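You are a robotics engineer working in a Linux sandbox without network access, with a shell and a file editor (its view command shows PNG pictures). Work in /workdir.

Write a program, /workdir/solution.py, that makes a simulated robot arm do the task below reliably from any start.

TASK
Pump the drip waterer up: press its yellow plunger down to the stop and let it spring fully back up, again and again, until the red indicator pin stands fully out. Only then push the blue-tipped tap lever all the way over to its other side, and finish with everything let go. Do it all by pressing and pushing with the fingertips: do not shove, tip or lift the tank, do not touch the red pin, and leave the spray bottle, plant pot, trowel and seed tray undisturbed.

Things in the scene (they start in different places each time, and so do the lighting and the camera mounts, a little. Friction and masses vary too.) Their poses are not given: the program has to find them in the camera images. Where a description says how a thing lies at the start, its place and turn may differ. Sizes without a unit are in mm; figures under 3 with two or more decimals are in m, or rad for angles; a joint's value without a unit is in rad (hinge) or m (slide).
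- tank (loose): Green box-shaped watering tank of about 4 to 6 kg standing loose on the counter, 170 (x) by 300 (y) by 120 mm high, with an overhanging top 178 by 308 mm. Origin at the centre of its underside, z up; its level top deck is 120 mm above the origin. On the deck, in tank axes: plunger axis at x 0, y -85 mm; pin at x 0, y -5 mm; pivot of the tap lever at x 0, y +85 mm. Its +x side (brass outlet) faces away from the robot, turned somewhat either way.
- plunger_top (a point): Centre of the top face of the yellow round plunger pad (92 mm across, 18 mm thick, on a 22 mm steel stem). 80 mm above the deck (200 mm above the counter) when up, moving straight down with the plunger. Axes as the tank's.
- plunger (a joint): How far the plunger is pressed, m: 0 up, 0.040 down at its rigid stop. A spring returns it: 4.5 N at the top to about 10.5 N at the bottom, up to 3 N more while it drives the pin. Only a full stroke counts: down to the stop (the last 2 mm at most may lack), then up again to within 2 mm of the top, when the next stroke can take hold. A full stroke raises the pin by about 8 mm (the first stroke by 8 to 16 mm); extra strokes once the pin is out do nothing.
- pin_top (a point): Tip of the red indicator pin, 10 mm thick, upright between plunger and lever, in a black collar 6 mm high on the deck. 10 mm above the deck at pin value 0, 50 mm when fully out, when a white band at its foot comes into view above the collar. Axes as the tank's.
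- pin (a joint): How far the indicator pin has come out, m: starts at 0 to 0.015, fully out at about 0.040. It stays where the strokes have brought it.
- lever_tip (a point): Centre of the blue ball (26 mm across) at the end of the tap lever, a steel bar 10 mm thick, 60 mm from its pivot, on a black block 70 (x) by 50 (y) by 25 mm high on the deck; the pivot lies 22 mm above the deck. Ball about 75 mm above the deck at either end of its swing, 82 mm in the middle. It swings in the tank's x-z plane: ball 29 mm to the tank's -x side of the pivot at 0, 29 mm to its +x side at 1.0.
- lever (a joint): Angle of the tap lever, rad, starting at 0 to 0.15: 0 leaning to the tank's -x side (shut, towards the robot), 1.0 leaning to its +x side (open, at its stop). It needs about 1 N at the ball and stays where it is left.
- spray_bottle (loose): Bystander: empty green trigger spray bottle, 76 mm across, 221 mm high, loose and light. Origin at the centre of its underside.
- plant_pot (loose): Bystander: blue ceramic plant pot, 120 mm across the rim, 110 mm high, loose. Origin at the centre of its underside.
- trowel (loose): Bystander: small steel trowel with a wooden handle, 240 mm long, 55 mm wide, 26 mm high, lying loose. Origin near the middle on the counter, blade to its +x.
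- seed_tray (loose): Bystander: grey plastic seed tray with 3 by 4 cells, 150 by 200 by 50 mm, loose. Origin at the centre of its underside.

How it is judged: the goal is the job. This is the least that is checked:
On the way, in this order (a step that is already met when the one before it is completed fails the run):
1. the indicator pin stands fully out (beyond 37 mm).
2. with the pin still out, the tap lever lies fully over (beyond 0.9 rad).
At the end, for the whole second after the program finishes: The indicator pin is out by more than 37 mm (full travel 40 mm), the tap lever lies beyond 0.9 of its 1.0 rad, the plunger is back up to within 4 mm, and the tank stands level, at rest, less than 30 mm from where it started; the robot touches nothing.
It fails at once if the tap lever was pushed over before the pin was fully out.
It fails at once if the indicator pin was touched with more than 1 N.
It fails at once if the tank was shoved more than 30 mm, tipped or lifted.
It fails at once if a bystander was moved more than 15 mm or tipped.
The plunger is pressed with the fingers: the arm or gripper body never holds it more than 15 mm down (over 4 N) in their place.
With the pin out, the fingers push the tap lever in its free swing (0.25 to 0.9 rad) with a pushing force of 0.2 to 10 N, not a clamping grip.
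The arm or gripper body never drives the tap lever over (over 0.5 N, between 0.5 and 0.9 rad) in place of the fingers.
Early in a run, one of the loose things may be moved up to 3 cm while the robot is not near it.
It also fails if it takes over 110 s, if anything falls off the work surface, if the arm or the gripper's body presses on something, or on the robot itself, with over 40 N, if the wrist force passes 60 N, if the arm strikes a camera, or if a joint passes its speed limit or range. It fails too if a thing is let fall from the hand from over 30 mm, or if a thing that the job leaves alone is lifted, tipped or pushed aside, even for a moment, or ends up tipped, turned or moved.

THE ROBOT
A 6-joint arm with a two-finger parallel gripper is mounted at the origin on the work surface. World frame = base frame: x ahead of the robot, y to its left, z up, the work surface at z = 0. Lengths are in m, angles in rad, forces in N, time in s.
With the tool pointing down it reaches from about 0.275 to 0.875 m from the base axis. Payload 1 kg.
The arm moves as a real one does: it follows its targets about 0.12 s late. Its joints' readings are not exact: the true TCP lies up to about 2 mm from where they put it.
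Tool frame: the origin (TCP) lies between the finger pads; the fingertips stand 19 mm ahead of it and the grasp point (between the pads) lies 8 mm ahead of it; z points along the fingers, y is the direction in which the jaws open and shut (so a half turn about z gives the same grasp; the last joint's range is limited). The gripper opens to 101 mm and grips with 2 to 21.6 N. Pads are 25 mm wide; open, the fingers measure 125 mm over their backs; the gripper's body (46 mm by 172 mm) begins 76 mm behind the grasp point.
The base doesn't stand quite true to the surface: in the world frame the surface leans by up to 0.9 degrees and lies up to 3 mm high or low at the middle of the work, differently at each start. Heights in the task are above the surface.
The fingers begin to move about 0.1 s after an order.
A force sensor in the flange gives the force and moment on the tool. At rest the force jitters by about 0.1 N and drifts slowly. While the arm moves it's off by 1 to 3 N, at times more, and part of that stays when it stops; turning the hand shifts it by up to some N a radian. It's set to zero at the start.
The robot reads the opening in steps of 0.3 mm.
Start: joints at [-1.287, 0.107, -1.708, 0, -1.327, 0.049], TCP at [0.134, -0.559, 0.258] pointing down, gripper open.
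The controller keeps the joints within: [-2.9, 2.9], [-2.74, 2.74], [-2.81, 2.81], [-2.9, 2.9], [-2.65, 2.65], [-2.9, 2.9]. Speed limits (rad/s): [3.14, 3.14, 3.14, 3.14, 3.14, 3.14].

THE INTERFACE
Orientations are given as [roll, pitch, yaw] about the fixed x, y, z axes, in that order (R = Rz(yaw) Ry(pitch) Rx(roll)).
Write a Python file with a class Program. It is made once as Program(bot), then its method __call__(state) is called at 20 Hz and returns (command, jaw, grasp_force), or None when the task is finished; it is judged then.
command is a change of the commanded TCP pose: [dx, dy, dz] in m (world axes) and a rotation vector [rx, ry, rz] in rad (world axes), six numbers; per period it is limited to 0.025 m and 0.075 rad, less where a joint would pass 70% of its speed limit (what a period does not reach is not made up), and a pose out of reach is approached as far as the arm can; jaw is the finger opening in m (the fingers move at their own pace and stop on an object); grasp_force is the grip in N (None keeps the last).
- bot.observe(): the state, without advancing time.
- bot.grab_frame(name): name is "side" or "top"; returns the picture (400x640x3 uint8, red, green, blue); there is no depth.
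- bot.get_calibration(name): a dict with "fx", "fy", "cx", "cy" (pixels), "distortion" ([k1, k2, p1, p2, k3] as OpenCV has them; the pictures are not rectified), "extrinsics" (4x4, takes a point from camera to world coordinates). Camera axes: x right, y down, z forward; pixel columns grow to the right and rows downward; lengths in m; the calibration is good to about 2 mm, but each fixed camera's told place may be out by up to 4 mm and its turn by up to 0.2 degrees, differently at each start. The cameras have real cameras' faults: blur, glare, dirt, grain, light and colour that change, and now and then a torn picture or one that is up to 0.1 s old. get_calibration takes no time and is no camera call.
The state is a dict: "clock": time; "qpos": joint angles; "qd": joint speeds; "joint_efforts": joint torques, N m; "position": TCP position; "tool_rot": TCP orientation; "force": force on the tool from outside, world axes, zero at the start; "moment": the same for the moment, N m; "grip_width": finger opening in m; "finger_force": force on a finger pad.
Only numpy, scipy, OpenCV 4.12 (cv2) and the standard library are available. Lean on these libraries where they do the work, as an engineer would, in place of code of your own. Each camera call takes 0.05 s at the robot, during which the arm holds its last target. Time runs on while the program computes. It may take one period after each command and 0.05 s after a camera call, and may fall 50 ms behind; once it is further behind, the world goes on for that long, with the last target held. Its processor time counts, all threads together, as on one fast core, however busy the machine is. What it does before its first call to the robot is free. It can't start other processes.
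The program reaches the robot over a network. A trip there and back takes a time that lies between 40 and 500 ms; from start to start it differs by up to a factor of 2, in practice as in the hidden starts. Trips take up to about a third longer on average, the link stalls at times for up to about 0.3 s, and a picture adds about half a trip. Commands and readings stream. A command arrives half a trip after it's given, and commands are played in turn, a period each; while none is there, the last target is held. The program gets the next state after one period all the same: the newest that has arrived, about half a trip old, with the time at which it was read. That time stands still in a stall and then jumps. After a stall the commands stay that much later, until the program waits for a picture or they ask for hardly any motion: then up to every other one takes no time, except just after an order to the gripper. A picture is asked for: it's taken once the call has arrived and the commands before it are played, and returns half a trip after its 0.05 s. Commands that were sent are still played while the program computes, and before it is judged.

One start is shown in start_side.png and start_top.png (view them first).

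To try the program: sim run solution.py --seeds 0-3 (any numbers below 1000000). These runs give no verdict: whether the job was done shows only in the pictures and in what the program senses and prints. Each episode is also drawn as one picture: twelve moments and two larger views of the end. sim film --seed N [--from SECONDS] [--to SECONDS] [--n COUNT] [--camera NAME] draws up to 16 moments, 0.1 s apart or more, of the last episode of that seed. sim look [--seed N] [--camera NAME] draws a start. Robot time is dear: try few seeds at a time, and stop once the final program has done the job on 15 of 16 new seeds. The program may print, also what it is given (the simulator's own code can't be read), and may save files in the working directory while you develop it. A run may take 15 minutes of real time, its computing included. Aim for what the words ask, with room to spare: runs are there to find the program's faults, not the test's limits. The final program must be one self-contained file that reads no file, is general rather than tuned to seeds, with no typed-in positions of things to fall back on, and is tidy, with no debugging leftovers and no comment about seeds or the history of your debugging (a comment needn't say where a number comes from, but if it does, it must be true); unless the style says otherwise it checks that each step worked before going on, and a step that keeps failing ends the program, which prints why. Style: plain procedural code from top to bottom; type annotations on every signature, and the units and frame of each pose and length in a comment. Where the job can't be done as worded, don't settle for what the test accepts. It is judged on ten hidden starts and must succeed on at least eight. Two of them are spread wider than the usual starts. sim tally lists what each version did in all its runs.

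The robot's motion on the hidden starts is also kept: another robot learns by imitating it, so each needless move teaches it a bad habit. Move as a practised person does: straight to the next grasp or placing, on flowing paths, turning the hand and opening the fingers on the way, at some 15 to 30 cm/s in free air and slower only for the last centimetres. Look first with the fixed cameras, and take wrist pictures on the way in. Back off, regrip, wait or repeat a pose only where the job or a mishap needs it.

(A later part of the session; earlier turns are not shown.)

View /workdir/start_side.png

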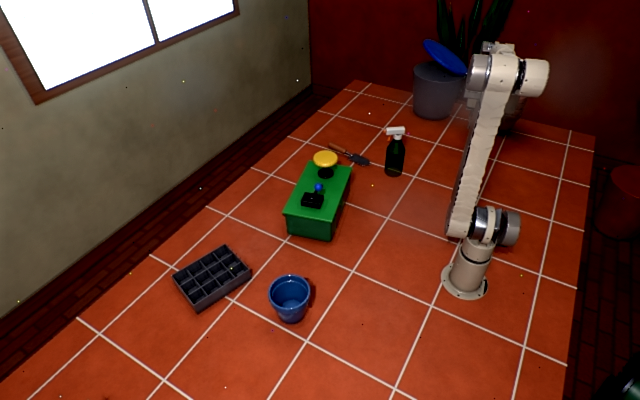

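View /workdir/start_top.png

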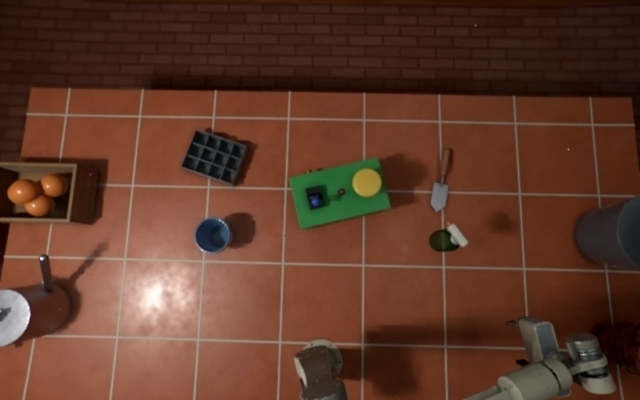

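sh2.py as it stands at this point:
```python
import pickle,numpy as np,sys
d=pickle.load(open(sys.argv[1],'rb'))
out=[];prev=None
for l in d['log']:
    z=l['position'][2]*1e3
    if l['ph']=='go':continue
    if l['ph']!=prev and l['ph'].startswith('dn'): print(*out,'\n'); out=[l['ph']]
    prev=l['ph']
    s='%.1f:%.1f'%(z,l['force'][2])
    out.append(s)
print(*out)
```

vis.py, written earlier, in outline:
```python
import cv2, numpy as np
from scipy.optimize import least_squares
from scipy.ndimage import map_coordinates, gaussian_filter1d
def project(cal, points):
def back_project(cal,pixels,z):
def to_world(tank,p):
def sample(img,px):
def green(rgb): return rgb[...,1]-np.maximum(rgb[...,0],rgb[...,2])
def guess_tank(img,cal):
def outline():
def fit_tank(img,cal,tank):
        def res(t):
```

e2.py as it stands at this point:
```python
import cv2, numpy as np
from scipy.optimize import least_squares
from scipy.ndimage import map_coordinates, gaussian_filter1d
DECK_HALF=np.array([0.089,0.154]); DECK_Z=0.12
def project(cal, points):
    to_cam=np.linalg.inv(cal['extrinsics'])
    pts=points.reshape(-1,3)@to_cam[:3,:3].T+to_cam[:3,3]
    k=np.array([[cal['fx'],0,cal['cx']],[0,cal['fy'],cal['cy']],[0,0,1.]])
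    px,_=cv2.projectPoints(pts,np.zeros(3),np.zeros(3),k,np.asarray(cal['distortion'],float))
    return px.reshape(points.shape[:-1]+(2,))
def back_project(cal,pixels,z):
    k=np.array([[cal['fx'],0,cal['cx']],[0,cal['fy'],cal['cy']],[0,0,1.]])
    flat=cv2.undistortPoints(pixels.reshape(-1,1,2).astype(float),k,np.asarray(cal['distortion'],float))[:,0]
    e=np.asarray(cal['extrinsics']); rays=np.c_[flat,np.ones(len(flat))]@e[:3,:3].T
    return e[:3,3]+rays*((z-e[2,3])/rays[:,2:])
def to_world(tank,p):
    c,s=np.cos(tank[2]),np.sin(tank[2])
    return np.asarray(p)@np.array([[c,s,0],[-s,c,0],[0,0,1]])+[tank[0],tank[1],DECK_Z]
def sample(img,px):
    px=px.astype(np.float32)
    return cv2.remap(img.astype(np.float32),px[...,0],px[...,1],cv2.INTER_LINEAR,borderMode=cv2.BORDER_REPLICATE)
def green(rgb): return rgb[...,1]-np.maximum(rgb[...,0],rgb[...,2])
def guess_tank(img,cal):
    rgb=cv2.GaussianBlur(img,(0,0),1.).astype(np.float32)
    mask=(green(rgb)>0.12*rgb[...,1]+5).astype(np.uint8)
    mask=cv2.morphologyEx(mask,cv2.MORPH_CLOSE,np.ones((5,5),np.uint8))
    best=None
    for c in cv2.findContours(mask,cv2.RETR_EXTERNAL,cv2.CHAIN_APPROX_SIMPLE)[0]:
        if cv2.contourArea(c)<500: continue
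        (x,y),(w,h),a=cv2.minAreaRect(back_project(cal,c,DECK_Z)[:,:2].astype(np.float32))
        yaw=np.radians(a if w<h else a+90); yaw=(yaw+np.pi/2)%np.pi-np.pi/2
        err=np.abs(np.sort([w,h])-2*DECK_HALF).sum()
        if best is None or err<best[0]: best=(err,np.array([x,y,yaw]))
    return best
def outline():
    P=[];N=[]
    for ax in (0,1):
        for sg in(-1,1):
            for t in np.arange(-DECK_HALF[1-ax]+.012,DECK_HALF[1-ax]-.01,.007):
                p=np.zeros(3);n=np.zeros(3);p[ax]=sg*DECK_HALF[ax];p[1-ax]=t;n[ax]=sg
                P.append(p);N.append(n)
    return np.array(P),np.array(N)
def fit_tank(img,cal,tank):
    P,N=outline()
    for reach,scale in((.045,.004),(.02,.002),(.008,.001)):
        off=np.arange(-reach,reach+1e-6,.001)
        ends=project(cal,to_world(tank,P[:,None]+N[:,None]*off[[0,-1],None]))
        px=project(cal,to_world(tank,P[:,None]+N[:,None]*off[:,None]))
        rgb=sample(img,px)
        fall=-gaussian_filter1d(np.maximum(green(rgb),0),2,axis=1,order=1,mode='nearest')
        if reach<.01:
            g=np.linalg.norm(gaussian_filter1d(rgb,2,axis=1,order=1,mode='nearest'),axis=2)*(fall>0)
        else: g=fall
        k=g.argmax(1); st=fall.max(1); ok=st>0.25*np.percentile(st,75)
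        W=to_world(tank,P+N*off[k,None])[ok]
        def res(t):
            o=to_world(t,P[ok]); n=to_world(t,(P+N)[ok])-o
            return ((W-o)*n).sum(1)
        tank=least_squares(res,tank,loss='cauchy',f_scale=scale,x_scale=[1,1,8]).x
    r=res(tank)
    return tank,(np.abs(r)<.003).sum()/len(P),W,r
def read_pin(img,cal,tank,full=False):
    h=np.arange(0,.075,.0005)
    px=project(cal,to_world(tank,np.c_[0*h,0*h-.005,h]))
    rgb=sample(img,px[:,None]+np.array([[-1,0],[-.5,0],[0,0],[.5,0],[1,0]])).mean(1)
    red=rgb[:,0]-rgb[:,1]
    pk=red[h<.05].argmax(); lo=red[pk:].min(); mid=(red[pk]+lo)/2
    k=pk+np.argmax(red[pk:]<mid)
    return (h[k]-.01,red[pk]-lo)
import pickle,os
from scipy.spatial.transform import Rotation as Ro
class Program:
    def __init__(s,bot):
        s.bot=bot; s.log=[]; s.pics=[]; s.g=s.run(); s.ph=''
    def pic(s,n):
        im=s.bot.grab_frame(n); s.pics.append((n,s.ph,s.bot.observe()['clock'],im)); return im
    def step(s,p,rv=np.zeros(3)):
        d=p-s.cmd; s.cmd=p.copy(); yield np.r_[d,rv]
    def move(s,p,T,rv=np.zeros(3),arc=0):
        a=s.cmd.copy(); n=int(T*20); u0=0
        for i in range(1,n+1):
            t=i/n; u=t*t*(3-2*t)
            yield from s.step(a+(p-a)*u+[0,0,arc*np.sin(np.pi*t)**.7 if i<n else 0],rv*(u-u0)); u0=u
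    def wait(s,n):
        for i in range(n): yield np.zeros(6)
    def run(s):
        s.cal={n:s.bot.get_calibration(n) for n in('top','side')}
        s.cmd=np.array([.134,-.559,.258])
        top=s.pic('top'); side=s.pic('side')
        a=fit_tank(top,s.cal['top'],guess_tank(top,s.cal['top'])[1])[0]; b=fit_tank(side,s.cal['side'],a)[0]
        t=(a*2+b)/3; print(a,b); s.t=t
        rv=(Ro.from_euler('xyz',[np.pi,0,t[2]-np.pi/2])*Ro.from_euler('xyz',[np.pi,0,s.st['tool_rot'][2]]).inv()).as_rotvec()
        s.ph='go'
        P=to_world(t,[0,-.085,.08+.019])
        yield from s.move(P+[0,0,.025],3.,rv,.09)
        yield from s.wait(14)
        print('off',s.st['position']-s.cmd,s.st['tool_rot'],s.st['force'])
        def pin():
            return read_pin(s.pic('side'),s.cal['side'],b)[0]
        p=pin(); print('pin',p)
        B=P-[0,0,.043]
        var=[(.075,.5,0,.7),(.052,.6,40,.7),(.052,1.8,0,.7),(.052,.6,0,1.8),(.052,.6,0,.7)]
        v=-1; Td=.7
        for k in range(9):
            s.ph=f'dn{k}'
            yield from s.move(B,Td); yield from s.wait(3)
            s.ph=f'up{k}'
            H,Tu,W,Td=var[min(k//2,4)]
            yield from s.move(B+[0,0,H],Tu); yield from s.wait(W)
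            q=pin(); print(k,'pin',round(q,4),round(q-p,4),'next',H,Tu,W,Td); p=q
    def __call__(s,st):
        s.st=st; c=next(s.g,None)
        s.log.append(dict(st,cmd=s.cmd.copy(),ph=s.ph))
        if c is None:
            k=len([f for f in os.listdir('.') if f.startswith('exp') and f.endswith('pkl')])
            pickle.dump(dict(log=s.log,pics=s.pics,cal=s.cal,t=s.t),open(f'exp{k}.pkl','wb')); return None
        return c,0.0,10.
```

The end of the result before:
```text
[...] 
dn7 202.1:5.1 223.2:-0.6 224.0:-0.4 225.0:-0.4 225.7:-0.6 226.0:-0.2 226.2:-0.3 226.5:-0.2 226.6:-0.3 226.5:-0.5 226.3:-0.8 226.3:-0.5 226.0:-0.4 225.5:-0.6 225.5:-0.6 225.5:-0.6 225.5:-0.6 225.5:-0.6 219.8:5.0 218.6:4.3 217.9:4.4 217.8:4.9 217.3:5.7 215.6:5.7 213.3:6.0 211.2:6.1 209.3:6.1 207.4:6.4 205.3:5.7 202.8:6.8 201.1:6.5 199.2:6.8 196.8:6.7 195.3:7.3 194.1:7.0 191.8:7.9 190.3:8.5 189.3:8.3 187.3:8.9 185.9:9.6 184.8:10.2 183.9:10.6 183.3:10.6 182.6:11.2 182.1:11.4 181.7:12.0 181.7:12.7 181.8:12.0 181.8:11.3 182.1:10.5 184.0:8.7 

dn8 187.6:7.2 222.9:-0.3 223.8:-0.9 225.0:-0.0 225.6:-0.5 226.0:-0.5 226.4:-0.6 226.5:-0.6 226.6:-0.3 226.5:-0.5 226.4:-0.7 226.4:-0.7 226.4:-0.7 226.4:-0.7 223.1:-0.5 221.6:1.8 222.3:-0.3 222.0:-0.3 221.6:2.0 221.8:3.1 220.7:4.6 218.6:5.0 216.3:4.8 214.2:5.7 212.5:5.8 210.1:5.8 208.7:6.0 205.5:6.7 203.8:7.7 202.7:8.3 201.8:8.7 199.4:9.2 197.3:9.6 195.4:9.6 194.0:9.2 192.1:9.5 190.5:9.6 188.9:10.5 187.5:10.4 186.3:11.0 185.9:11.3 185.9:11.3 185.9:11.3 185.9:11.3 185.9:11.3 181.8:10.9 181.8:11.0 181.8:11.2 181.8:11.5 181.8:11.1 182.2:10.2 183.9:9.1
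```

```bash
cd /workdir; python3 - <<'E'
s=open('e2.py').read()
a=s.index("        B=P-[0,0,.043]"); b=s.index("    def __call__")
s=s[:a]+'''        B=P-[0,0,.050]
        # down time, bottom wait, height, up time, top wait
        var=[(1.8,10,.075,.8,15),(1.8,10,.058,.6,0),(1.8,3,.08,.5,0),(.8,3,.065,.6,0),(.8,3,.065,.6,0),(.8,3,.065,.6,0),(.8,3,.065,.6,0)]
        for k,(Td,Wb,H,Tu,W) in enumerate(var):
            s.ph=f'dn{k}'
            yield from s.move(B,Td); yield from s.wait(Wb)
            s.ph=f'up{k}'
            yield from s.move(B+[0,0,H],Tu); yield from s.wait(W)
            q=pin(); print(k,'pin',round(q,4),round(q-p,4),var[k]); p=q
'''+s[b:]
open('e3.py','w').write(s)
E
sim run e3.py --seeds 0; python3 sh2.py exp2.pkl
```

```text
seed 0: ran (23.94 s)
  peaks (forces smoothed over 0.04 s; joint_speed as a share of its limit): {'wrist_N': 22.3, 'joint_speed': 0.29}
  printed:
    [ 0.6189519  -0.00840206 -0.22032304] [ 0.61026907 -0.00586082 -0.22821375]
    off [-0.00043278 -0.00047587 -0.00067296] [ 3.14099450e+00 -1.74506729e-04 -1.79349436e+00] [ 3.06415121 -0.9775507  -0.45004026]
    pin 0.0105
    0 pin 0.0195 0.009 (1.8, 10, 0.075, 0.8, 15)
    1 pin 0.0205 0.001 (1.8, 10, 0.058, 0.6, 0)
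    2 pin 0.0265 0.006 (1.8, 3, 0.08, 0.5, 0)
    3 pin 0.0325 0.006 (0.8, 3, 0.065, 0.6, 0)
    4 pin 0.0325 0.0 (0.8, 3, 0.065, 0.6, 0)
    5 pin 0.0435 0.011 (0.8, 3, 0.065, 0.6, 0)
    6 pin 0.0435 0.0 (0.8, 3, 0.065, 0.6, 0)
seed 0 drawn, picture: /workdir/pics/film_5_0.png
1 run


dn0 243.3:-0.5 243.6:-0.9 243.3:-0.8 243.9:-0.3 244.4:-0.3 244.1:-0.4 243.5:-0.7 243.4:-0.5 244.1:-0.3 244.0:-0.0 242.8:-0.4 241.9:-0.7 239.0:-0.1 236.9:-0.3 234.8:-0.7 232.9:0.2 231.0:-0.4 227.5:0.0 225.2:0.4 222.0:-0.2 220.5:3.5 220.1:4.0 216.7:6.6 214.4:6.1 211.0:7.0 208.6:8.0 205.4:8.3 203.0:8.9 200.2:9.1 197.5:9.3 195.3:9.3 192.4:10.4 189.6:10.5 187.7:10.6 185.5:11.3 183.6:10.8 181.8:10.9 181.7:18.6 181.7:17.4 181.7:18.3 181.7:19.1 181.7:19.4 181.7:19.7 181.7:19.9 181.7:19.9 181.7:19.8 181.7:19.6 181.7:19.8 181.7:19.8 181.7:19.9 181.7:19.8 181.7:19.6 181.7:19.9 181.7:19.0 181.7:16.3 181.8:11.3 182.5:8.5 185.3:7.0 190.5:6.1 197.5:4.7 203.6:3.5 209.7:3.3 215.9:2.2 221.9:1.7 226.7:-0.6 230.8:-0.6 234.3:-0.1 238.9:-0.3 241.9:-0.0 242.5:-0.2 242.4:-0.2 241.8:-0.6 241.8:-0.3 242.3:-0.3 242.8:-0.1 242.9:-0.7 242.8:-0.4 

dn1 242.8:-0.1 243.5:-0.6 243.5:-0.4 243.5:-0.3 243.5:-0.4 243.5:-0.6 243.5:-0.6 243.5:-0.1 243.5:-0.3 243.5:0.1 243.1:-0.1 241.5:0.2 240.5:0.3 238.1:0.1 238.1:0.1 232.3:0.1 229.8:0.2 227.8:-0.1 226.1:-0.7 224.6:0.3 222.8:0.1 220.4:3.6 219.4:4.6 217.8:5.4 214.7:5.3 210.5:5.7 207.4:5.9 204.6:6.3 201.9:7.3 200.3:8.4 197.5:9.3 195.3:8.3 191.1:8.4 189.5:8.1 186.3:8.7 184.6:9.7 183.2:10.1 181.7:14.4 181.7:13.4 181.7:16.7 181.7:17.4 181.7:18.7 181.7:18.8 181.7:19.3 181.7:19.1 181.7:19.2 181.7:19.2 181.7:19.3 181.7:19.4 181.7:19.2 181.7:19.2 181.7:19.3 181.7:19.6 181.7:17.4 181.7:13.7 182.0:9.0 184.9:6.6 190.6:6.2 

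dn2 197.5:5.6 222.3:-0.8 222.9:-0.8 224.0:-0.3 224.6:-0.4 224.8:-0.7 225.0:-0.6 225.2:-0.3 225.4:-0.2 225.2:-0.6 225.1:-0.5 225.0:0.1 224.4:-0.1 223.3:0.2 221.4:2.5 220.9:3.6 219.9:4.5 219.2:4.5 215.4:5.0 212.2:4.7 210.3:5.2 208.5:5.2 205.8:6.6 203.6:7.7 202.3:8.2 200.3:8.9 198.1:9.1 195.8:9.5 193.6:9.7 191.9:10.0 190.0:10.3 187.7:10.3 185.5:10.9 184.9:11.2 182.4:11.7 181.8:12.1 181.7:13.7 181.7:17.2 181.7:18.5 181.7:19.8 181.7:20.2 181.7:20.7 181.7:20.8 181.7:20.7 181.7:20.9 181.7:20.3 181.7:17.5 181.8:11.1 184.1:6.8 

dn3 191.5:4.5 245.7:-0.5 244.9:-0.7 244.7:-0.7 245.4:-0.2 246.4:-0.1 247.0:0.2 246.8:-0.3 245.9:-0.0 244.7:0.2 239.8:0.9 232.3:0.2 225.8:0.1 218.6:3.4 213.1:6.4 208.5:7.6 202.7:8.6 194.1:10.2 189.6:10.3 184.8:11.1 181.7:14.5 181.7:14.5 181.7:19.9 181.7:19.3 181.7:19.9 181.7:19.3 181.7:17.5 181.7:12.0 182.4:8.7 186.2:6.4 192.8:5.2 

dn4 196.5:5.4 231.1:0.1 232.0:-0.0 232.0:-0.4 231.9:-0.5 232.1:-0.6 232.4:0.2 232.5:0.1 231.8:0.1 230.6:0.6 227.9:0.5 221.3:3.5 217.5:4.1 213.9:6.3 207.5:6.4 201.9:6.2 195.2:7.1 191.7:8.4 186.3:9.2 182.7:10.6 181.9:12.9 181.7:18.8 181.7:18.7 181.7:18.3 181.7:19.1 181.7:18.9 181.7:17.6 181.8:11.4 182.2:8.4 186.6:5.6 193.3:5.6 

dn5 200.8:5.8 230.8:-0.6 230.9:-0.6 231.2:-0.5 231.6:-1.0 232.0:-0.7 232.4:-0.7 232.4:-0.6 231.6:0.1 230.9:0.5 226.0:1.0 220.8:2.6 216.8:3.7 212.6:5.8 206.9:7.4 201.1:8.3 196.2:9.7 191.7:10.4 187.0:11.1 183.5:10.8 182.0:13.5 181.7:15.8 181.7:18.8 181.7:18.9 181.7:18.7 181.7:18.8 181.7:16.3 181.8:11.6 182.6:8.7 184.9:7.1 194.4:5.4 

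dn6 200.7:5.4 230.8:-0.2 231.1:-0.4 231.2:-0.6 231.5:-0.2 232.0:-0.8 232.4:-0.3 232.3:-0.2 231.8:-0.0 230.3:0.7 227.1:0.7 222.3:1.0 218.6:4.1 214.2:5.3 209.0:7.1 202.5:6.7 197.4:7.7 192.2:7.8 187.0:9.3 183.8:10.2 181.8:11.5 181.7:17.2 181.7:18.2 181.7:18.5 181.7:19.1 181.7:18.7 181.7:17.2 181.7:13.5 182.5:8.6 185.6:7.1 192.0:5.0 198.2:4.6
```

```bash
cd /workdir; sed 's/        var=\[(1.8,10.*/        var=[(.8,3,.08,.4,0)]*6/' e3.py > e4.py; sed 's/        var=\[(1.8,10.*/        var=[(.8,3,.068,.7,0)]*6/; s/B=P-\[0,0,.050\]/B=P-[0,0,.056]/' e3.py > e5.py; sim run e4.py --seeds 0;  sim run e5.py --seeds 0; python3 sh2.py exp3.pkl; python3 sh2.py exp4.pkl
```

```text
seed 0: ran (16.25 s)
  peaks (forces smoothed over 0.04 s; joint_speed as a share of its limit): {'wrist_N': 21.68, 'joint_speed': 0.29}
  printed:
    [ 0.6189519  -0.00840206 -0.22032304] [ 0.61026907 -0.00586082 -0.22821375]
    off [-0.00043278 -0.00047587 -0.00067296] [ 3.14099450e+00 -1.74506729e-04 -1.79349436e+00] [ 3.06415121 -0.9775507  -0.45004026]
    pin 0.0105
    0 pin 0.0195 0.009 (0.8, 3, 0.08, 0.4, 0)
    1 pin 0.0265 0.007 (0.8, 3, 0.08, 0.4, 0)
    2 pin 0.033 0.0065 (0.8, 3, 0.08, 0.4, 0)
    3 pin 0.0435 0.0105 (0.8, 3, 0.08, 0.4, 0)
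    4 pin 0.0435 0.0 (0.8, 3, 0.08, 0.4, 0)
    5 pin 0.0445 0.001 (0.8, 3, 0.08, 0.4, 0)
seed 0 drawn, picture: /workdir/pics/film_6_0.png
1 run
seed 0: ran (18.0 s)
  peaks (forces smoothed over 0.04 s; joint_speed as a share of its limit): {'wrist_N': 29.97, 'joint_speed': 0.29}
  printed:
    [ 0.6189519  -0.00840206 -0.22032304] [ 0.61026907 -0.00586082 -0.22821375]
    off [-0.00043278 -0.00047587 -0.00067296] [ 3.14099450e+00 -1.74506729e-04 -1.79349436e+00] [ 3.06415121 -0.9775507  -0.45004026]
    pin 0.0105
    0 pin 0.02 0.0095 (0.8, 3, 0.068, 0.7, 0)
    1 pin 0.02 0.0 (0.8, 3, 0.068, 0.7, 0)
    2 pin 0.0265 0.0065 (0.8, 3, 0.068, 0.7, 0)
    3 pin 0.027 0.0005 (0.8, 3, 0.068, 0.7, 0)
    4 pin 0.0315 0.0045 (0.8, 3, 0.068, 0.7, 0)
    5 pin 0.0325 0.001 (0.8, 3, 0.068, 0.7, 0)
seed 0 drawn, picture: /workdir/pics/film_7_0.png
1 run


dn0 243.3:-0.5 243.6:-0.9 243.3:-0.8 243.9:-0.3 244.4:-0.3 244.1:-0.4 243.5:-0.7 243.3:-0.1 242.1:0.4 238.9:0.2 233.7:-0.6 230.6:-0.9 221.7:5.0 216.7:4.8 212.7:7.0 208.5:9.3 203.0:8.6 194.1:9.9 189.5:11.0 184.4:11.0 181.9:12.5 181.7:14.5 181.7:19.5 181.7:18.6 181.7:19.2 181.7:18.7 181.8:11.3 

dn1 182.7:7.7 246.9:0.1 245.3:-1.2 244.8:-0.8 246.2:-0.5 247.1:-0.1 246.9:-0.1 246.0:-0.5 245.2:0.1 242.8:0.4 238.3:0.4 233.0:1.1 224.1:0.5 217.4:3.8 211.7:5.9 206.8:8.2 201.2:9.5 194.0:11.1 188.6:10.5 183.9:10.9 181.9:12.6 181.7:14.9 181.7:19.3 181.7:19.5 181.7:19.7 181.7:19.2 181.7:14.8 

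dn2 182.6:6.7 246.6:-0.2 244.9:-0.7 244.8:-0.7 246.2:0.3 246.9:0.1 246.8:0.1 245.9:-0.8 245.2:0.3 243.6:0.8 237.6:0.3 231.9:-0.4 225.4:-0.4 220.3:2.3 213.3:6.6 208.2:7.4 201.4:8.1 197.0:8.7 189.5:11.2 184.7:11.7 181.5:34.1 181.7:14.4 181.7:20.3 181.7:19.3 181.7:19.7 181.7:18.8 181.7:13.1 

dn3 183.9:5.8 245.0:-1.1 244.9:-0.8 246.1:-0.2 246.9:0.2 246.9:-0.1 246.4:-0.4 246.2:-0.4 245.9:0.4 243.7:0.7 240.8:1.0 232.5:0.2 226.4:-0.0 218.5:4.0 216.0:4.8 207.9:7.4 201.2:9.2 196.0:9.6 190.4:10.9 183.8:11.4 181.8:12.5 181.7:13.5 181.7:19.7 181.7:19.3 181.7:20.2 181.7:19.1 181.7:13.4 

dn4 182.6:7.2 246.8:-0.6 245.1:-0.4 244.6:-1.0 245.7:0.1 246.9:0.3 246.9:0.0 246.0:-0.7 245.3:0.4 243.5:1.1 240.2:0.3 233.0:-0.4 228.0:-0.1 219.3:2.6 214.2:5.0 207.9:7.7 200.7:7.5 193.5:8.0 189.4:8.5 184.6:9.6 181.9:12.6 181.7:19.0 181.7:19.5 181.7:19.6 181.7:20.4 181.7:19.1 181.7:12.2 

dn5 183.8:5.4 246.4:0.4 244.9:-0.9 244.7:-1.6 246.0:0.0 246.9:0.1 246.7:0.3 245.9:-0.4 245.4:-0.4 243.0:0.4 237.5:0.7 235.4:0.9 224.1:0.3 217.4:4.4 213.4:5.7 206.8:7.4 203.2:7.6 194.2:8.8 188.7:8.7 183.4:11.4 182.0:12.9 181.7:20.2 181.7:19.8 181.7:19.7 181.7:20.1 181.7:19.5 181.7:13.6 182.5:7.6


dn0 243.3:-0.5 243.6:-0.9 243.3:-0.8 243.9:-0.3 244.4:-0.3 244.1:-0.4 243.5:-0.7 243.2:-0.1 241.9:0.4 238.4:0.2 232.7:-0.6 229.4:-1.0 220.1:2.8 215.3:5.8 210.7:7.8 205.6:9.8 199.3:9.1 189.9:10.5 185.1:11.8 182.0:13.5 181.6:24.3 181.6:25.5 181.6:27.3 181.6:26.9 181.6:27.1 181.6:27.4 181.6:25.5 181.6:22.6 181.7:16.8 181.8:10.4 183.0:7.8 188.6:6.7 196.6:5.7 

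dn1 202.2:5.0 227.3:-0.6 227.7:-0.6 228.2:-0.7 228.6:-0.8 228.9:-0.6 229.3:-0.3 229.2:-0.4 228.2:-0.0 226.3:0.8 223.0:0.7 218.3:5.5 214.9:6.2 210.0:7.1 203.8:7.3 197.8:7.8 192.1:8.4 187.6:9.1 183.1:10.5 181.8:13.7 181.6:22.2 181.6:24.4 181.6:25.7 181.6:25.9 181.6:26.1 181.6:26.0 181.6:25.0 181.7:20.3 181.7:14.5 181.8:10.6 183.3:7.7 189.3:6.0 196.2:5.9 

dn2 201.9:4.9 226.9:-1.1 227.9:-0.3 228.3:-0.5 228.6:-0.6 229.0:-0.9 229.2:-0.8 229.3:-0.3 229.0:0.2 227.3:0.5 223.7:0.6 218.3:4.0 215.0:4.8 210.0:6.9 203.8:7.9 199.1:8.9 194.8:10.3 188.9:11.4 188.9:11.4 181.9:14.4 181.6:22.8 181.6:25.6 181.6:26.1 181.6:26.5 181.6:26.6 181.6:26.2 181.6:25.3 181.6:22.6 181.7:17.1 181.8:10.2 183.9:7.5 189.2:5.3 194.9:5.2 

dn3 200.6:5.6 227.0:-0.1 227.9:0.1 228.3:-0.2 228.6:-0.2 229.1:-0.3 229.4:-0.3 229.4:-0.6 229.1:-0.2 228.1:0.4 224.5:0.2 219.7:3.4 216.0:5.2 211.6:7.4 204.3:7.2 198.8:7.9 194.8:8.0 187.4:8.7 183.4:9.5 181.9:14.1 181.6:21.9 181.6:25.3 181.6:26.0 181.6:26.1 181.6:25.9 181.6:26.5 181.6:25.3 181.6:21.7 181.7:15.3 181.8:11.0 183.3:7.2 188.3:5.7 196.3:6.1 

dn4 203.0:4.7 227.2:-0.2 227.8:-0.5 228.3:-0.2 228.7:-0.5 228.9:-0.4 229.2:-0.2 229.1:-0.3 228.6:0.1 226.7:0.7 224.4:1.1 218.3:3.9 214.3:6.0 209.0:6.7 202.7:7.8 197.3:9.9 192.3:10.5 187.1:12.1 182.0:11.5 182.0:13.8 181.6:22.6 181.6:25.7 181.6:25.9 181.6:26.5 181.6:26.5 181.6:26.3 181.6:24.7 181.6:23.2 181.7:16.3 181.8:10.1 184.5:8.0 190.3:5.8 198.3:5.8 

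dn5 203.6:4.9 227.1:-0.6 227.7:-0.6 228.3:-0.5 228.6:-0.6 228.9:-0.7 229.3:-0.4 229.3:-0.6 228.9:0.0 226.9:1.2 222.9:1.2 218.4:4.3 215.4:6.3 208.7:7.1 205.4:7.1 196.7:7.3 191.8:8.5 185.7:10.1 183.5:10.4 181.6:24.8 181.6:23.0 181.6:24.8 181.6:26.1 181.6:26.2 181.6:26.0 181.6:25.8 181.6:24.4 181.7:21.2 181.7:14.6 181.8:10.4 183.9:7.4 191.5:5.7 198.6:5.0 203.0:4.7
```

```bash
cd /workdir; cat > t4.py <<'E'
from vis import *
import pickle,sys
rows=[]
for fn in sys.argv[1:]:
  d=pickle.load(open(fn,'rb'))
  cal=d['cal']['side']; r=[];r2=[];r3=[]
  for n,ph,tt,im in d['pics']:
    if n!='side' or ph=='push': continue
    t=fit_tank(im,cal,d['t'])[0]
    if not r: c=project(cal,to_world(t,[0,-.005,.025])).astype(int)
    cr=im[c[1]-11:c[1]+11,c[0]-7:c[0]+8]
    f=lambda x:cv2.resize(x,None,fx=12,fy=12,interpolation=cv2.INTER_NEAREST)
    z=f(cr).copy()
    for h in (0,.01,.05):
        p=project(cal,to_world(t,[0,-.005,h])); cv2.circle(z,tuple(((p-c+[7,11]+.5)*12).astype(int)),2,(0,0,255),-1)
    r.append(z); y=cv2.cvtColor(cr,cv2.COLOR_RGB2YCrCb); r2.append(f(np.dstack([y[...,0]]*3))); r3.append(f(np.dstack([y[...,1]]*3)))
  rows+=[np.hstack(x[:8]) for x in(r,r2,r3)]
cv2.imwrite('z.png',np.vstack(rows)[:,:,::-1])
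E
python3 t4.py exp3.pkl
```

View /workdir/z.png

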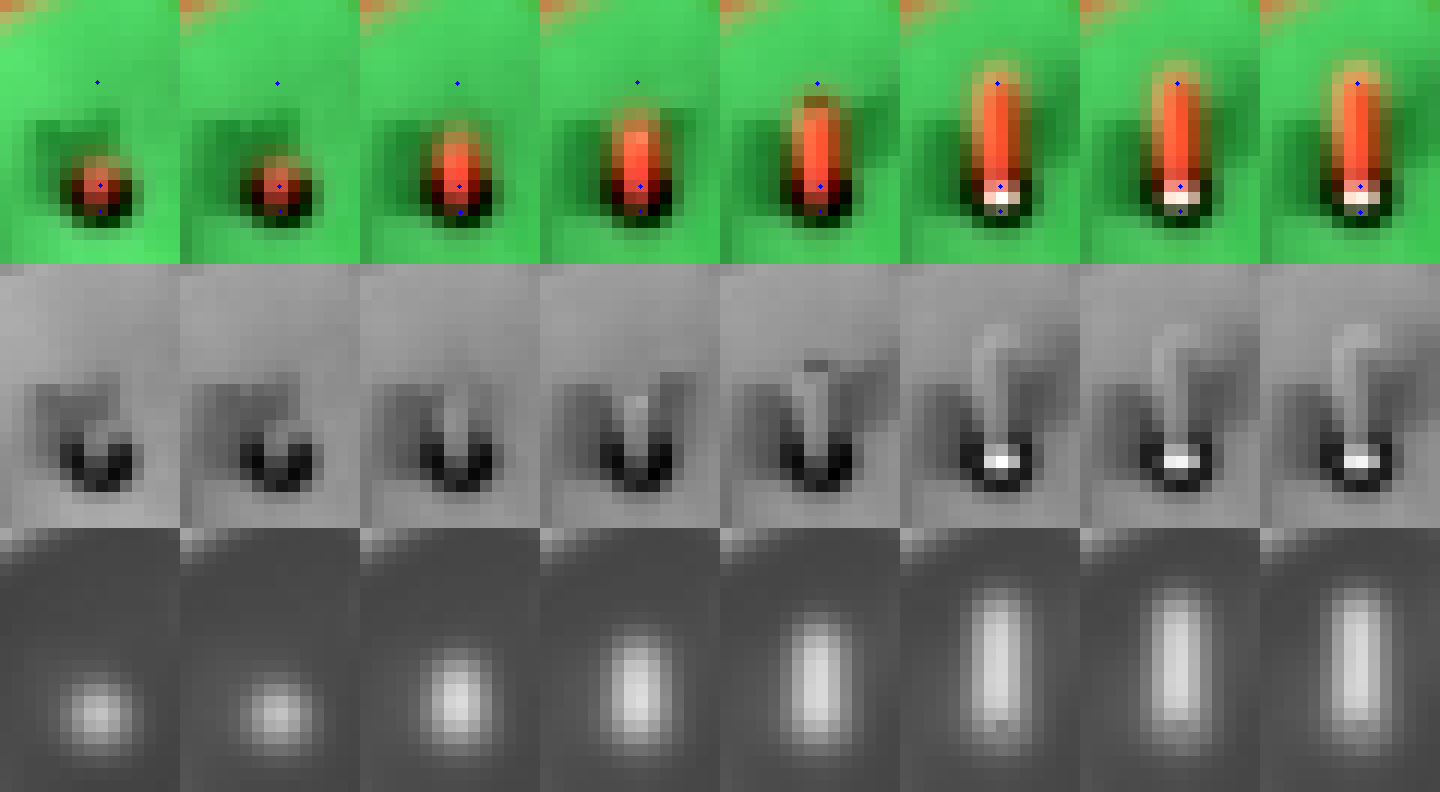

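```bash
cd /workdir; cat > solution.py <<'E'
"""Pump the drip waterer until its pin stands out, then push its tap lever over.

Lengths are in m, angles in rad, forces in N and times in s throughout.
World frame: the robot's base frame.
Deck frame: the tank's axes, with the origin at the centre of its top deck.
A tank pose is [x, y, yaw] of the deck frame in the world frame.
"""
from dataclasses import dataclass, field
from typing import Any, Generator

import cv2
import numpy as np
from scipy.ndimage import gaussian_filter1d
from scipy.optimize import least_squares
from scipy.spatial.transform import Rotation

Array = np.ndarray
Steps = Generator[Array, None, Any]  # yields one arm command per period

# Robot
PERIOD = 0.05  # s
START_TCP = np.array([0.134, -0.559, 0.258])  # m, world: first target, tool pointing down
TIP_AHEAD = 0.019  # m, from the TCP down to the fingertips
FINGER_HALF = 0.006  # m, from the tool axis to the back of a shut finger, near its tip
GRIP_FORCE = 10.0  # N, holds the fingers shut
UP = np.array([0.0, 0.0, 1.0])  # world and deck frame

# Tank
DECK_HEIGHT = 0.120  # m, above the counter
DECK_HALF = np.array([0.089, 0.154])  # m, half the deck's size along its x and y
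PLUNGER_TOP = np.array([0.0, -0.085, 0.080])  # m, deck frame, plunger up
PLUNGER_TRAVEL = 0.040  # m
PIN_FOOT = np.array([0.0, -0.005, 0.0])  # m, deck frame
PIN_STUB = 0.010  # m, height of the pin's tip above the deck at pin value 0
PIN_TRAVEL = 0.040  # m
PIN_STEP = 0.008  # m per stroke
LEVER_PIVOT = np.array([0.0, 0.085, 0.022])  # m, deck frame
LEVER_LENGTH = 0.060  # m, pivot to the ball's centre
LEVER_SWING = 1.0  # rad, upright halfway
LEVER_OVER = 0.9  # rad, counts as fully over
BALL_RADIUS = 0.013  # m

# Motion
FREE_SPEED = 0.28  # m/s
HOVER = 0.028  # m, fingertips above the raised plunger
STOP_PRELOAD = 0.012  # m, target below the plunger's stop: the arm gives about 0.5 mm per N
MAX_STROKES = 12
TRIES = 3  # for a picture or a push


class StepFailed(Exception):
    """A step of the job did not work; the message says why."""


@dataclass
class Rig:
    """The robot, its commanded TCP position (m, world) and its readings so far."""
    bot: Any
    target: Array
    states: list[dict] = field(default_factory=list)


@dataclass
class View:
    """A picture, its camera's calibration and the tank pose as that camera sees it."""
    image: Array
    camera: dict
    tank: Array


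# ---------------------------------------------------------------- geometry

def deck_to_world(tank: Array, points: Array) -> Array:
    """Points (m) from the deck frame to the world frame."""
    turn = Rotation.from_euler("z", tank[2]).as_matrix()
    return points @ turn.T + [tank[0], tank[1], DECK_HEIGHT]


def ball_centre(angles: Array) -> Array:
    """Centres of the lever's ball (m, deck frame) at the given lever angles (rad)."""
    lean = angles - LEVER_SWING / 2
    return LEVER_PIVOT + LEVER_LENGTH * np.c_[np.sin(lean), 0 * lean, np.cos(lean)]


def camera_matrix(camera: dict) -> Array:
    """The pinhole matrix (pixels)."""
    return np.array([[camera["fx"], 0, camera["cx"]], [0, camera["fy"], camera["cy"]], [0, 0, 1]])


def project(camera: dict, points: Array) -> Array:
    """Pixels (column, row) of points (m, world)."""
    to_camera = np.linalg.inv(camera["extrinsics"])
    pixels, _ = cv2.projectPoints(points.reshape(-1, 3), cv2.Rodrigues(to_camera[:3, :3])[0],
                                  to_camera[:3, 3], camera_matrix(camera), camera["distortion"])
    return pixels.reshape(points.shape[:-1] + (2,))


def onto_deck_plane(camera: dict, pixels: Array) -> Array:
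    """Where the pixels' rays meet the height of the deck: x, y (m, world)."""
    flat = cv2.undistortPoints(pixels.astype(float), camera_matrix(camera), camera["distortion"])
    pose = camera["extrinsics"]
    rays = np.c_[flat[:, 0], np.ones(len(flat))] @ pose[:3, :3].T
    return pose[:2, 3] + rays[:, :2] * (DECK_HEIGHT - pose[2, 3]) / rays[:, 2:]


# ---------------------------------------------------------------- vision

def colours_at(image: Array, pixels: Array) -> Array:
    """Interpolated RGB values at a two-dimensional array of pixels."""
    return cv2.remap(image.astype(np.float32), pixels.astype(np.float32), None,
                     cv2.INTER_LINEAR, borderMode=cv2.BORDER_REPLICATE)


def greenness(rgb: Array) -> Array:
    """How far green exceeds both other colours; 0 where it doesn't."""
    return np.maximum(rgb[..., 1] - np.maximum(rgb[..., 0], rgb[..., 2]), 0)


def guess_tank(image: Array, camera: dict) -> Array | None:
    """Rough tank pose from the green patch that is nearest to the deck in size."""
    rgb = cv2.GaussianBlur(image, (0, 0), 1.0).astype(np.float32)
    mask = (greenness(rgb) > 0.06 * rgb[..., 1] + 4).astype(np.uint8)
    mask = cv2.morphologyEx(mask, cv2.MORPH_CLOSE, np.ones((5, 5), np.uint8))
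    best, least_misfit = None, 0.15  # m, summed over both sides
    for contour in cv2.findContours(mask, cv2.RETR_EXTERNAL, cv2.CHAIN_APPROX_SIMPLE)[0]:
        centre, size, degrees = cv2.minAreaRect(onto_deck_plane(camera, contour).astype(np.float32))
        misfit = np.abs(np.sort(size) - 2 * DECK_HALF).sum()
        if misfit < least_misfit:
            yaw = np.radians(degrees if size[0] < size[1] else degrees + 90)
            yaw = (yaw + np.pi / 2) % np.pi - np.pi / 2  # the +x side faces away from the robot
            best, least_misfit = np.array([*centre, yaw]), misfit
    return best


def deck_outline() -> tuple[Array, Array]:
    """Points along the deck's edges (m, deck frame) and their outward normals."""
    points, normals = [], []
    for across, along in ((0, 1), (1, 0)):
        for normal in (np.eye(3)[across], -np.eye(3)[across]):
            count = int(DECK_HALF[along] / 0.004)
            for place in np.linspace(-1, 1, count) * (DECK_HALF[along] - 0.012):
                points.append(normal * DECK_HALF[across] + np.eye(3)[along] * place)
                normals.append(normal)
    return np.array(points), np.array(normals)


def edge_gaps(tank: Array, seen: Array, points: Array, normals: Array) -> Array:
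    """Distances (m) of edge points seen (world) from the outline (deck frame) at this pose."""
    outline = deck_to_world(tank, points)
    return np.sum((seen - outline) * (deck_to_world(tank, points + normals) - outline), axis=1)


def fit_tank(image: Array, camera: dict, tank: Array) -> tuple[Array, float]:
    """Fit the deck's outline to the picture from a rough tank pose.

    Returns the tank pose and the share of the outline that lies on edges in the picture.
    """
    points, normals = deck_outline()
    for reach, tolerance in ((0.045, 0.004), (0.020, 0.002), (0.008, 0.001)):  # m
        offsets = np.arange(-reach, reach + 0.0005, 0.001)  # m, across the edge
        lines = deck_to_world(tank, points[:, None] + normals[:, None] * offsets[:, None])
        rgb = colours_at(image, project(camera, lines))
        green_drop = -gaussian_filter1d(greenness(rgb), 2, axis=1, order=1, mode="nearest")
        score = green_drop
        if reach < 0.010:  # the full colour step places an edge more exactly
            step = gaussian_filter1d(rgb, 2, axis=1, order=1, mode="nearest")
            score = np.linalg.norm(step, axis=2) * (green_drop > 0)
        strength = green_drop.max(axis=1)
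        clear = strength > max(0.25 * np.percentile(strength, 75), 0.5)
        if clear.sum() < 10:
            return tank, 0.0
        edges = (lines[clear, score[clear].argmax(axis=1)], points[clear], normals[clear])
        tank = least_squares(edge_gaps, tank, args=edges, loss="cauchy", f_scale=tolerance,
                             x_scale=[1, 1, 8]).x
    return tank, float(np.sum(np.abs(edge_gaps(tank, *edges)) < 0.003) / len(points))


def look(rig: Rig, name: str, rough: Array | None) -> View:
    """Take a picture and find the tank in it, near a rough tank pose if there is one."""
    camera = rig.bot.get_calibration(name)
    for _ in range(TRIES):
        image = rig.bot.grab_frame(name)
        guess = guess_tank(image, camera) if rough is None else rough
        if guess is not None:
            tank, share = fit_tank(image, camera, guess)
            if share > 0.35:
                return View(image, camera, tank)
    raise StepFailed(f"the {name} camera does not show the tank")


def read_pin(side: View) -> tuple[float, bool]:
    """How far the pin is out (m, good to about 4 mm), and whether its white band shows."""
    heights = np.arange(0.0, 0.070, 0.0005)  # m, above the deck
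    axis = project(side.camera, deck_to_world(side.tank, PIN_FOOT + heights[:, None] * UP))
    rgb = colours_at(side.image, axis[:, None] + np.c_[np.linspace(-1, 1, 5), np.zeros(5)])

    red = (rgb[..., 0] - rgb[..., 1]).mean(axis=1)
    reddest = red[heights < PIN_STUB + PIN_TRAVEL].argmax()
    halfway = (red[reddest] + red[reddest:].min()) / 2
    end = heights[reddest + np.argmax(red[reddest:] < halfway)]
    value = end - PIN_STUB - 0.0035  # m; seen from above, the tip's far rim adds to the length

    white = rgb[..., :2].min(axis=2).mean(axis=1)
    foot = white[heights < 0.010].max()
    shaft = np.median(white[(heights > 0.015) & (heights < 0.030)])
    balls = project(side.camera, deck_to_world(side.tank, ball_centre(np.array([0.0, 0.15]))))
    ball_clear = np.linalg.norm(balls - axis[0], axis=1).min() > 4  # pixels; its glint is white too
    return float(value), bool(ball_clear and foot > 1.3 * shaft + 15)


def read_lever(side: View) -> float | None:
    """The lever's angle (rad) from its blue ball, or None if the ball doesn't show."""
    angles = np.arange(-0.2, LEVER_SWING + 0.2, 0.01)
    arc = project(side.camera, deck_to_world(side.tank, ball_centre(angles)))
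    disc = np.mgrid[-4:5, -4:5].reshape(2, -1).T  # pixels, about the ball's size
    rgb = colours_at(side.image, arc[:, None] + disc[np.linalg.norm(disc, axis=1) <= 4])
    blue = np.maximum(rgb[..., 2] - (rgb[..., 0] + rgb[..., 1]) / 2, 0).mean(axis=1)
    if blue.max() < 8:
        return None
    return float(angles[blue > 0.8 * blue.max()].mean())


def blend(top: View, side: View) -> Array:
    """Tank pose from both cameras; the top one counts double, as height errors hardly shift it."""
    return (2 * top.tank + side.tank) / 3


# ---------------------------------------------------------------- motion

def bezier(*controls: Array) -> Array:
    """Points along the Bezier curve of the control points, in their frame."""
    share = np.linspace(0, 1, 80)[:, None, None]
    points = np.array(controls)[None]
    while points.shape[1] > 1:
        points = (1 - share) * points[:, :-1] + share * points[:, 1:]
    return points[:, 0]


def follow(rig: Rig, path: Array, limits: Array | float, acceleration: float,
           turn: float = 0.0) -> Steps:
    """Move the TCP along a path (m, world) that starts at its target, from rest to rest.

    The speed limits (m/s) hold for all points or for each; the acceleration is in m/s^2.
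    On the way the hand turns about the vertical by turn (rad).
    """
    gaps = np.linalg.norm(np.diff(path, axis=0), axis=1)
    along = np.r_[0, np.cumsum(gaps)]
    limits = np.broadcast_to(limits, along.shape).copy()
    limits[[0, -1]] = 0
    speeds = np.sqrt(np.min(limits ** 2 + 2 * acceleration * np.abs(along - along[:, None]), axis=1))
    times = np.r_[0, np.cumsum(2 * gaps / (speeds[:-1] + speeds[1:]))]
    ticks = np.linspace(0, times[-1], int(np.ceil(times[-1] / PERIOD)) + 1)
    done = np.interp(ticks, times, along)
    for before, now in zip(done, done[1:]):
        point = np.array([np.interp(now, along, column) for column in path.T])
        shift, rig.target = point - rig.target, point
        yield np.r_[shift, turn * (now - before) / along[-1] * UP]


def slow_ending(path: Array, speed: float, last: float, slow: float) -> Array:
    """Speed limits (m/s) for a path: speed, but slow within last (m) of its end."""
    return np.where(np.linalg.norm(path - path[-1], axis=1) < last, slow, speed)


def feel_stop(rig: Rig, direction: Array, rest_force: Array, load: float, lead: float,
              what: str) -> Steps:
    """Push on in a direction (world) until the arm stands still against a load (N).

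    The target never leads the measured TCP by more than lead (m), so the arm's give bounds the
    force however late the readings are. Returns the measured TCP position (m, world).
    """
    start = rig.target
    for _ in range(int(6 / PERIOD)):
        now = rig.states[-1]
        earlier = next(s for s in reversed(rig.states) if s["clock"] < now["clock"] - 0.08)
        still = abs((now["position"] - earlier["position"]) @ direction) < 0.0004
        if still and (rest_force - now["force"]) @ direction > load:
            return now["position"]
        if (rig.target - start) @ direction > 0.025:
            break
        room = lead - (rig.target - now["position"]) @ direction
        shift = direction * np.clip(room, 0, 0.025 * PERIOD)
        rig.target = rig.target + shift
        yield np.r_[shift, 0, 0, 0]
    raise StepFailed(f"the stop of the {what} was not felt")


# ---------------------------------------------------------------- the job

def over_plunger(tank: Array, height: float) -> Array:
    """TCP position (m, world) with the fingertips this high (m) above the raised plunger."""
    return deck_to_world(tank, PLUNGER_TOP + (height + TIP_AHEAD) * UP)


def reach_plunger(rig: Rig, tank: Array) -> Steps:
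    """Arc over the bystanders to above the plunger, turning the fingers' backs to the tank's x."""
    start, goal = rig.target, over_plunger(tank, HOVER)
    path = bezier(start, start + 0.10 * (goal - start) + 0.10 * UP,
                  goal + 0.05 * (start - goal) + 0.12 * UP, goal)
    turn = tank[2] - np.pi / 2 - rig.states[-1]["tool_rot"][2]
    yield from follow(rig, path, FREE_SPEED, 0.6, turn)


def release_plunger(rig: Rig, stop: Array) -> Steps:
    """Lift briskly from the stop (TCP, m, world): let up slowly, the ratchet misses strokes."""
    yield from follow(rig, bezier(rig.target, stop + (PLUNGER_TRAVEL + HOVER) * UP), 0.30, 2.5)


def first_stroke(rig: Rig, tank: Array) -> Steps:
    """Make a stroke by feel; returns the TCP position (m, world) at the plunger's stop."""
    rest_force = rig.states[-1]["force"]
    bottom = over_plunger(tank, -PLUNGER_TRAVEL - 0.006)
    path = bezier(rig.target, over_plunger(tank, HOVER), over_plunger(tank, 0.0), bottom)
    yield from follow(rig, path, slow_ending(path, 0.12, 0.015, 0.05), 0.8)
    felt = yield from feel_stop(rig, -UP, rest_force, 15.0, 0.014, "plunger")
    stop = np.r_[bottom[:2], felt[2]]
    if abs(stop[2] - over_plunger(tank, -PLUNGER_TRAVEL)[2]) > 0.018:
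        raise StepFailed("the plunger stopped at an unexpected height")
    yield from release_plunger(rig, stop)
    return stop


def stroke(rig: Rig, stop: Array) -> Steps:
    """Press the plunger to its stop (TCP, m, world) and let it spring back."""
    path = bezier(rig.target, stop - STOP_PRELOAD * UP)
    yield from follow(rig, path, slow_ending(path, 0.15, 0.014, 0.06), 1.0)
    for _ in range(2):  # the arm lags its target
        yield np.zeros(6)
    yield from release_plunger(rig, stop)


def pump(rig: Rig, tank: Array, side: View) -> Steps:
    """Pump until the pin is seen fully out; returns the TCP position (m, world) at the stop."""
    pin, _ = read_pin(side)
    stop = yield from first_stroke(rig, tank)
    strokes = 1
    due = 3 if pin < PIN_STEP - 0.002 else 2  # further strokes that are surely needed
    while strokes + due <= MAX_STROKES:
        for _ in range(due):
            yield from stroke(rig, stop)
        strokes += due
        before = pin
        pin, band = read_pin(look(rig, "side", side.tank))
        print(f"after {strokes} strokes: pin about {pin * 1000:.0f} mm out, white band seen: {band}")
        # Where the ball hides the band, a tall pin that a further stroke does not raise is out.
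        if pin > PIN_TRAVEL - 0.005 and (band or pin - before < 0.002):
            return stop
        due = int(np.clip((PIN_TRAVEL - pin + 0.002) // PIN_STEP, 1, 2))
    raise StepFailed(f"the pin is not seen fully out after {strokes} strokes")


def push_lever(rig: Rig, tank: Array, deck_rise: float) -> Steps:
    """Swing in behind the ball, push it to its stop with the back of a finger and withdraw.

    deck_rise (m) is how much higher than nominal the deck was felt to be.
    """
    rest_force = rig.states[-1]["force"]
    forward = np.array([np.cos(tank[2]), np.sin(tank[2]), 0.0])  # the tank's +x, world

    # The fingertips (m, deck frame) rise with the ball's surface, so that it rolls on the finger.
    angles = np.linspace(0, LEVER_SWING + 0.05, 40)
    tips = ball_centre(angles) - [BALL_RADIUS + FINGER_HALF, 0, 0.019]
    tips[:, 2] += 0.010 * angles
    push = deck_to_world(tank, tips) + (TIP_AHEAD + deck_rise) * UP
    behind = push[0] - 0.012 * forward
    swing = bezier(rig.target, (rig.target + behind) / 2 - 0.020 * forward + 0.035 * UP,
                   behind - 0.030 * forward + 0.020 * UP, behind - 0.020 * forward, behind)
    limits = np.r_[slow_ending(swing, 0.22, 0.018, 0.07), slow_ending(push, 0.06, 0.010, 0.03)]
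    yield from follow(rig, np.r_[swing, push], limits, 0.6)
    yield from feel_stop(rig, forward, rest_force, 4.5, 0.006, "lever")

    back = rig.target - 0.025 * forward
    yield from follow(rig, bezier(rig.target, back, back, back + 0.060 * UP), 0.18, 0.8)


def open_tap(rig: Rig, tank: Array, side: View, deck_rise: float) -> Steps:
    """Push the lever over and check it in the side picture."""
    for _ in range(TRIES):
        yield from push_lever(rig, tank, deck_rise)
        angle = read_lever(look(rig, "side", side.tank))
        if angle is None:
            print("the lever was felt at its stop; its ball does not show in the picture")
            return
        print(f"lever seen at about {angle:.2f} rad")
        if angle > LEVER_OVER:
            return
    raise StepFailed("the lever does not stay over")


def job(rig: Rig) -> Steps:
    """Find the tank, pump it up, open the tap."""
    top = look(rig, "top", None)
    first_side = look(rig, "side", top.tank)
    tank = blend(top, first_side)
    yield from reach_plunger(rig, tank)

    # The tank may have been moved since either picture.
    side = look(rig, "side", first_side.tank)
    moved = np.linalg.norm((side.tank - first_side.tank)[:2]) > 0.003
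    if moved or np.linalg.norm((side.tank - top.tank)[:2]) > 0.015:
        tank = blend(look(rig, "top", side.tank), side)

    stop = yield from pump(rig, tank, side)
    yield from open_tap(rig, tank, side, stop[2] - over_plunger(tank, -PLUNGER_TRAVEL)[2])
    print("done: the pin is out and the tap is open")


class Program:
    """Plays the job one command per period, with the fingers shut throughout."""

    def __init__(self, bot: Any) -> None:
        self.rig = Rig(bot, START_TCP)
        self.steps = job(self.rig)

    def __call__(self, state: dict) -> tuple[Array, float, float] | None:
        self.rig.states.append(state)
        try:
            command = next(self.steps, None)
        except StepFailed as failure:
            print(f"stopped: {failure}")
            return None
        return None if command is None else (command, 0.0, GRIP_FORCE)
E
cat > wrap.txt <<'E'

import pickle as _pk
_P=Program
class _Bot:
    def __init__(s,b): s.b=b; s.pics=[]
    def get_calibration(s,n): return s.b.get_calibration(n)
    def grab_frame(s,n):
        im=s.b.grab_frame(n); s.pics.append((n,s.b.observe()['clock'],im)); return im
class Program(_P):
    def __init__(s,bot):
        s.b=_Bot(bot); _P.__init__(s,s.b); s.log=[]
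    def __call__(s,st):
        r=_P.__call__(s,st)
        g=s.steps; names=[]
        while g is not None and g.gi_frame is not None: names.append(g.gi_code.co_name); g=g.gi_yieldfrom
        s.log.append(dict(st,cmd=s.rig.target.copy(),ph='/'.join(names[1:])))
        if r is None:
            cal={n:s.b.get_calibration(n) for n in('top','side')}
            key='%06d'%int(abs(cal['top']['extrinsics'][0,3])*1e6); print('log',key)
            _pk.dump(dict(log=s.log,pics=s.b.pics,cal=cal),open(f'logs/{key}.pkl','wb'))
        return r
E
mkdir -p logs; cat > t5.py <<'E'
from solution import *
import pickle
for fn in ('exp0','exp3','exp4'):
    d=pickle.load(open(fn+'.pkl','rb'));cal=d['cal']['side']
    print(guess_tank(d['pics'][0][3],d['cal']['top']))
    for n,ph,tt,im in d['pics']:
        t,q=fit_tank(im,d['cal'][n],d['t']); v=View(im,cal,t)
        print(n,ph,t.round(4),round(q,2),*((read_pin(v),read_lever(v)) if n=='side' else ()))
E
python3 t5.py
```

```text
[ 0.45278108  0.04122192 -0.0232237 ]
top  [ 0.4542  0.0425 -0.017 ] 0.97
side  [ 0.4567  0.0468 -0.008 ] 0.83 (0.009, False) 0.15000000000000027
top go [ 0.4551  0.0424 -0.0198] 0.72
side go [ 0.4565  0.0469 -0.0068] 0.82 (0.0095, False) 0.1600000000000003
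side up0 [ 0.4567  0.047  -0.0069] 0.74 (0.016499999999999997, False) 0.1600000000000003
side up1 [ 0.4569  0.0469 -0.0063] 0.82 (0.016999999999999998, False) 0.15000000000000027
side up2 [ 0.4567  0.0468 -0.0061] 0.82 (0.022999999999999996, False) 0.1600000000000003
side up3 [ 0.4567  0.0468 -0.0071] 0.84 (0.023499999999999997, False) 0.15000000000000027
side up4 [ 0.4568  0.0468 -0.005 ] 0.83 (0.033499999999999995, False) 0.1600000000000003
side lift [ 0.4569  0.0471 -0.0062] 0.77 (0.033999999999999996, False) 0.1550000000000003
side lift [ 0.4571  0.0472 -0.0065] 0.59 (0.0265, False) 0.1450000000000003
top lift [ 0.4539  0.0426 -0.0136] 0.88
side push [ 0.4571  0.0474 -0.0081] 0.73 (0.034999999999999996, False) 0.6150000000000008
side push [ 0.4572  0.0474 -0.0078] 0.62 (0.033499999999999995, False) 1.035000000000001
side back [ 0.457   0.0473 -0.0068] 0.68 (0.034499999999999996, False) 0.9850000000000011
top back [ 0.4543  0.0424 -0.0181] 0.69
[ 0.61736572 -0.00961934 -0.21060464]
top  [ 0.619  -0.0083 -0.2191] 0.94
side  [ 0.6103 -0.0057 -0.2265] 0.87 (0.007000000000000001, False) 0.12500000000000028
side go [ 0.61   -0.0053 -0.2259] 0.87 (0.0075000000000000015, False) 0.12500000000000028
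side up0 [ 0.6102 -0.0053 -0.2259] 0.86 (0.016499999999999997, False) 0.12500000000000028
side up1 [ 0.6101 -0.0054 -0.2259] 0.86 (0.023499999999999997, False) 0.12500000000000028
side up2 [ 0.61   -0.0054 -0.2257] 0.87 (0.030000000000000002, False) 0.12500000000000028
side up3 [ 0.6099 -0.0054 -0.2255] 0.86 (0.040499999999999994, True) 0.13000000000000028
side up4 [ 0.61   -0.0054 -0.2254] 0.86 (0.040499999999999994, True) 0.12500000000000028
side up5 [ 0.61   -0.0054 -0.2268] 0.86 (0.041499999999999995, True) 0.12500000000000028
[ 0.61736572 -0.00961934 -0.21060464]
top  [ 0.619  -0.0083 -0.2191] 0.94
side  [ 0.6103 -0.0057 -0.2265] 0.87 (0.007000000000000001, False) 0.12500000000000028
side go [ 0.61   -0.0053 -0.2259] 0.87 (0.0075000000000000015, False) 0.12500000000000028
side up0 [ 0.6101 -0.0054 -0.2264] 0.86 (0.016999999999999998, False) 0.12500000000000028
side up1 [ 0.61   -0.0053 -0.225 ] 0.86 (0.016999999999999998, False) 0.12500000000000028
side up2 [ 0.6101 -0.0054 -0.2268] 0.87 (0.022999999999999996, False) 0.12500000000000028
side up3 [ 0.6101 -0.0053 -0.2253] 0.86 (0.023999999999999997, False) 0.13000000000000028
side up4 [ 0.61   -0.0055 -0.2257] 0.87 (0.0285, False) 0.12500000000000028
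side up5 [ 0.6101 -0.0054 -0.2261] 0.86 (0.029, False) 0.12500000000000028
```

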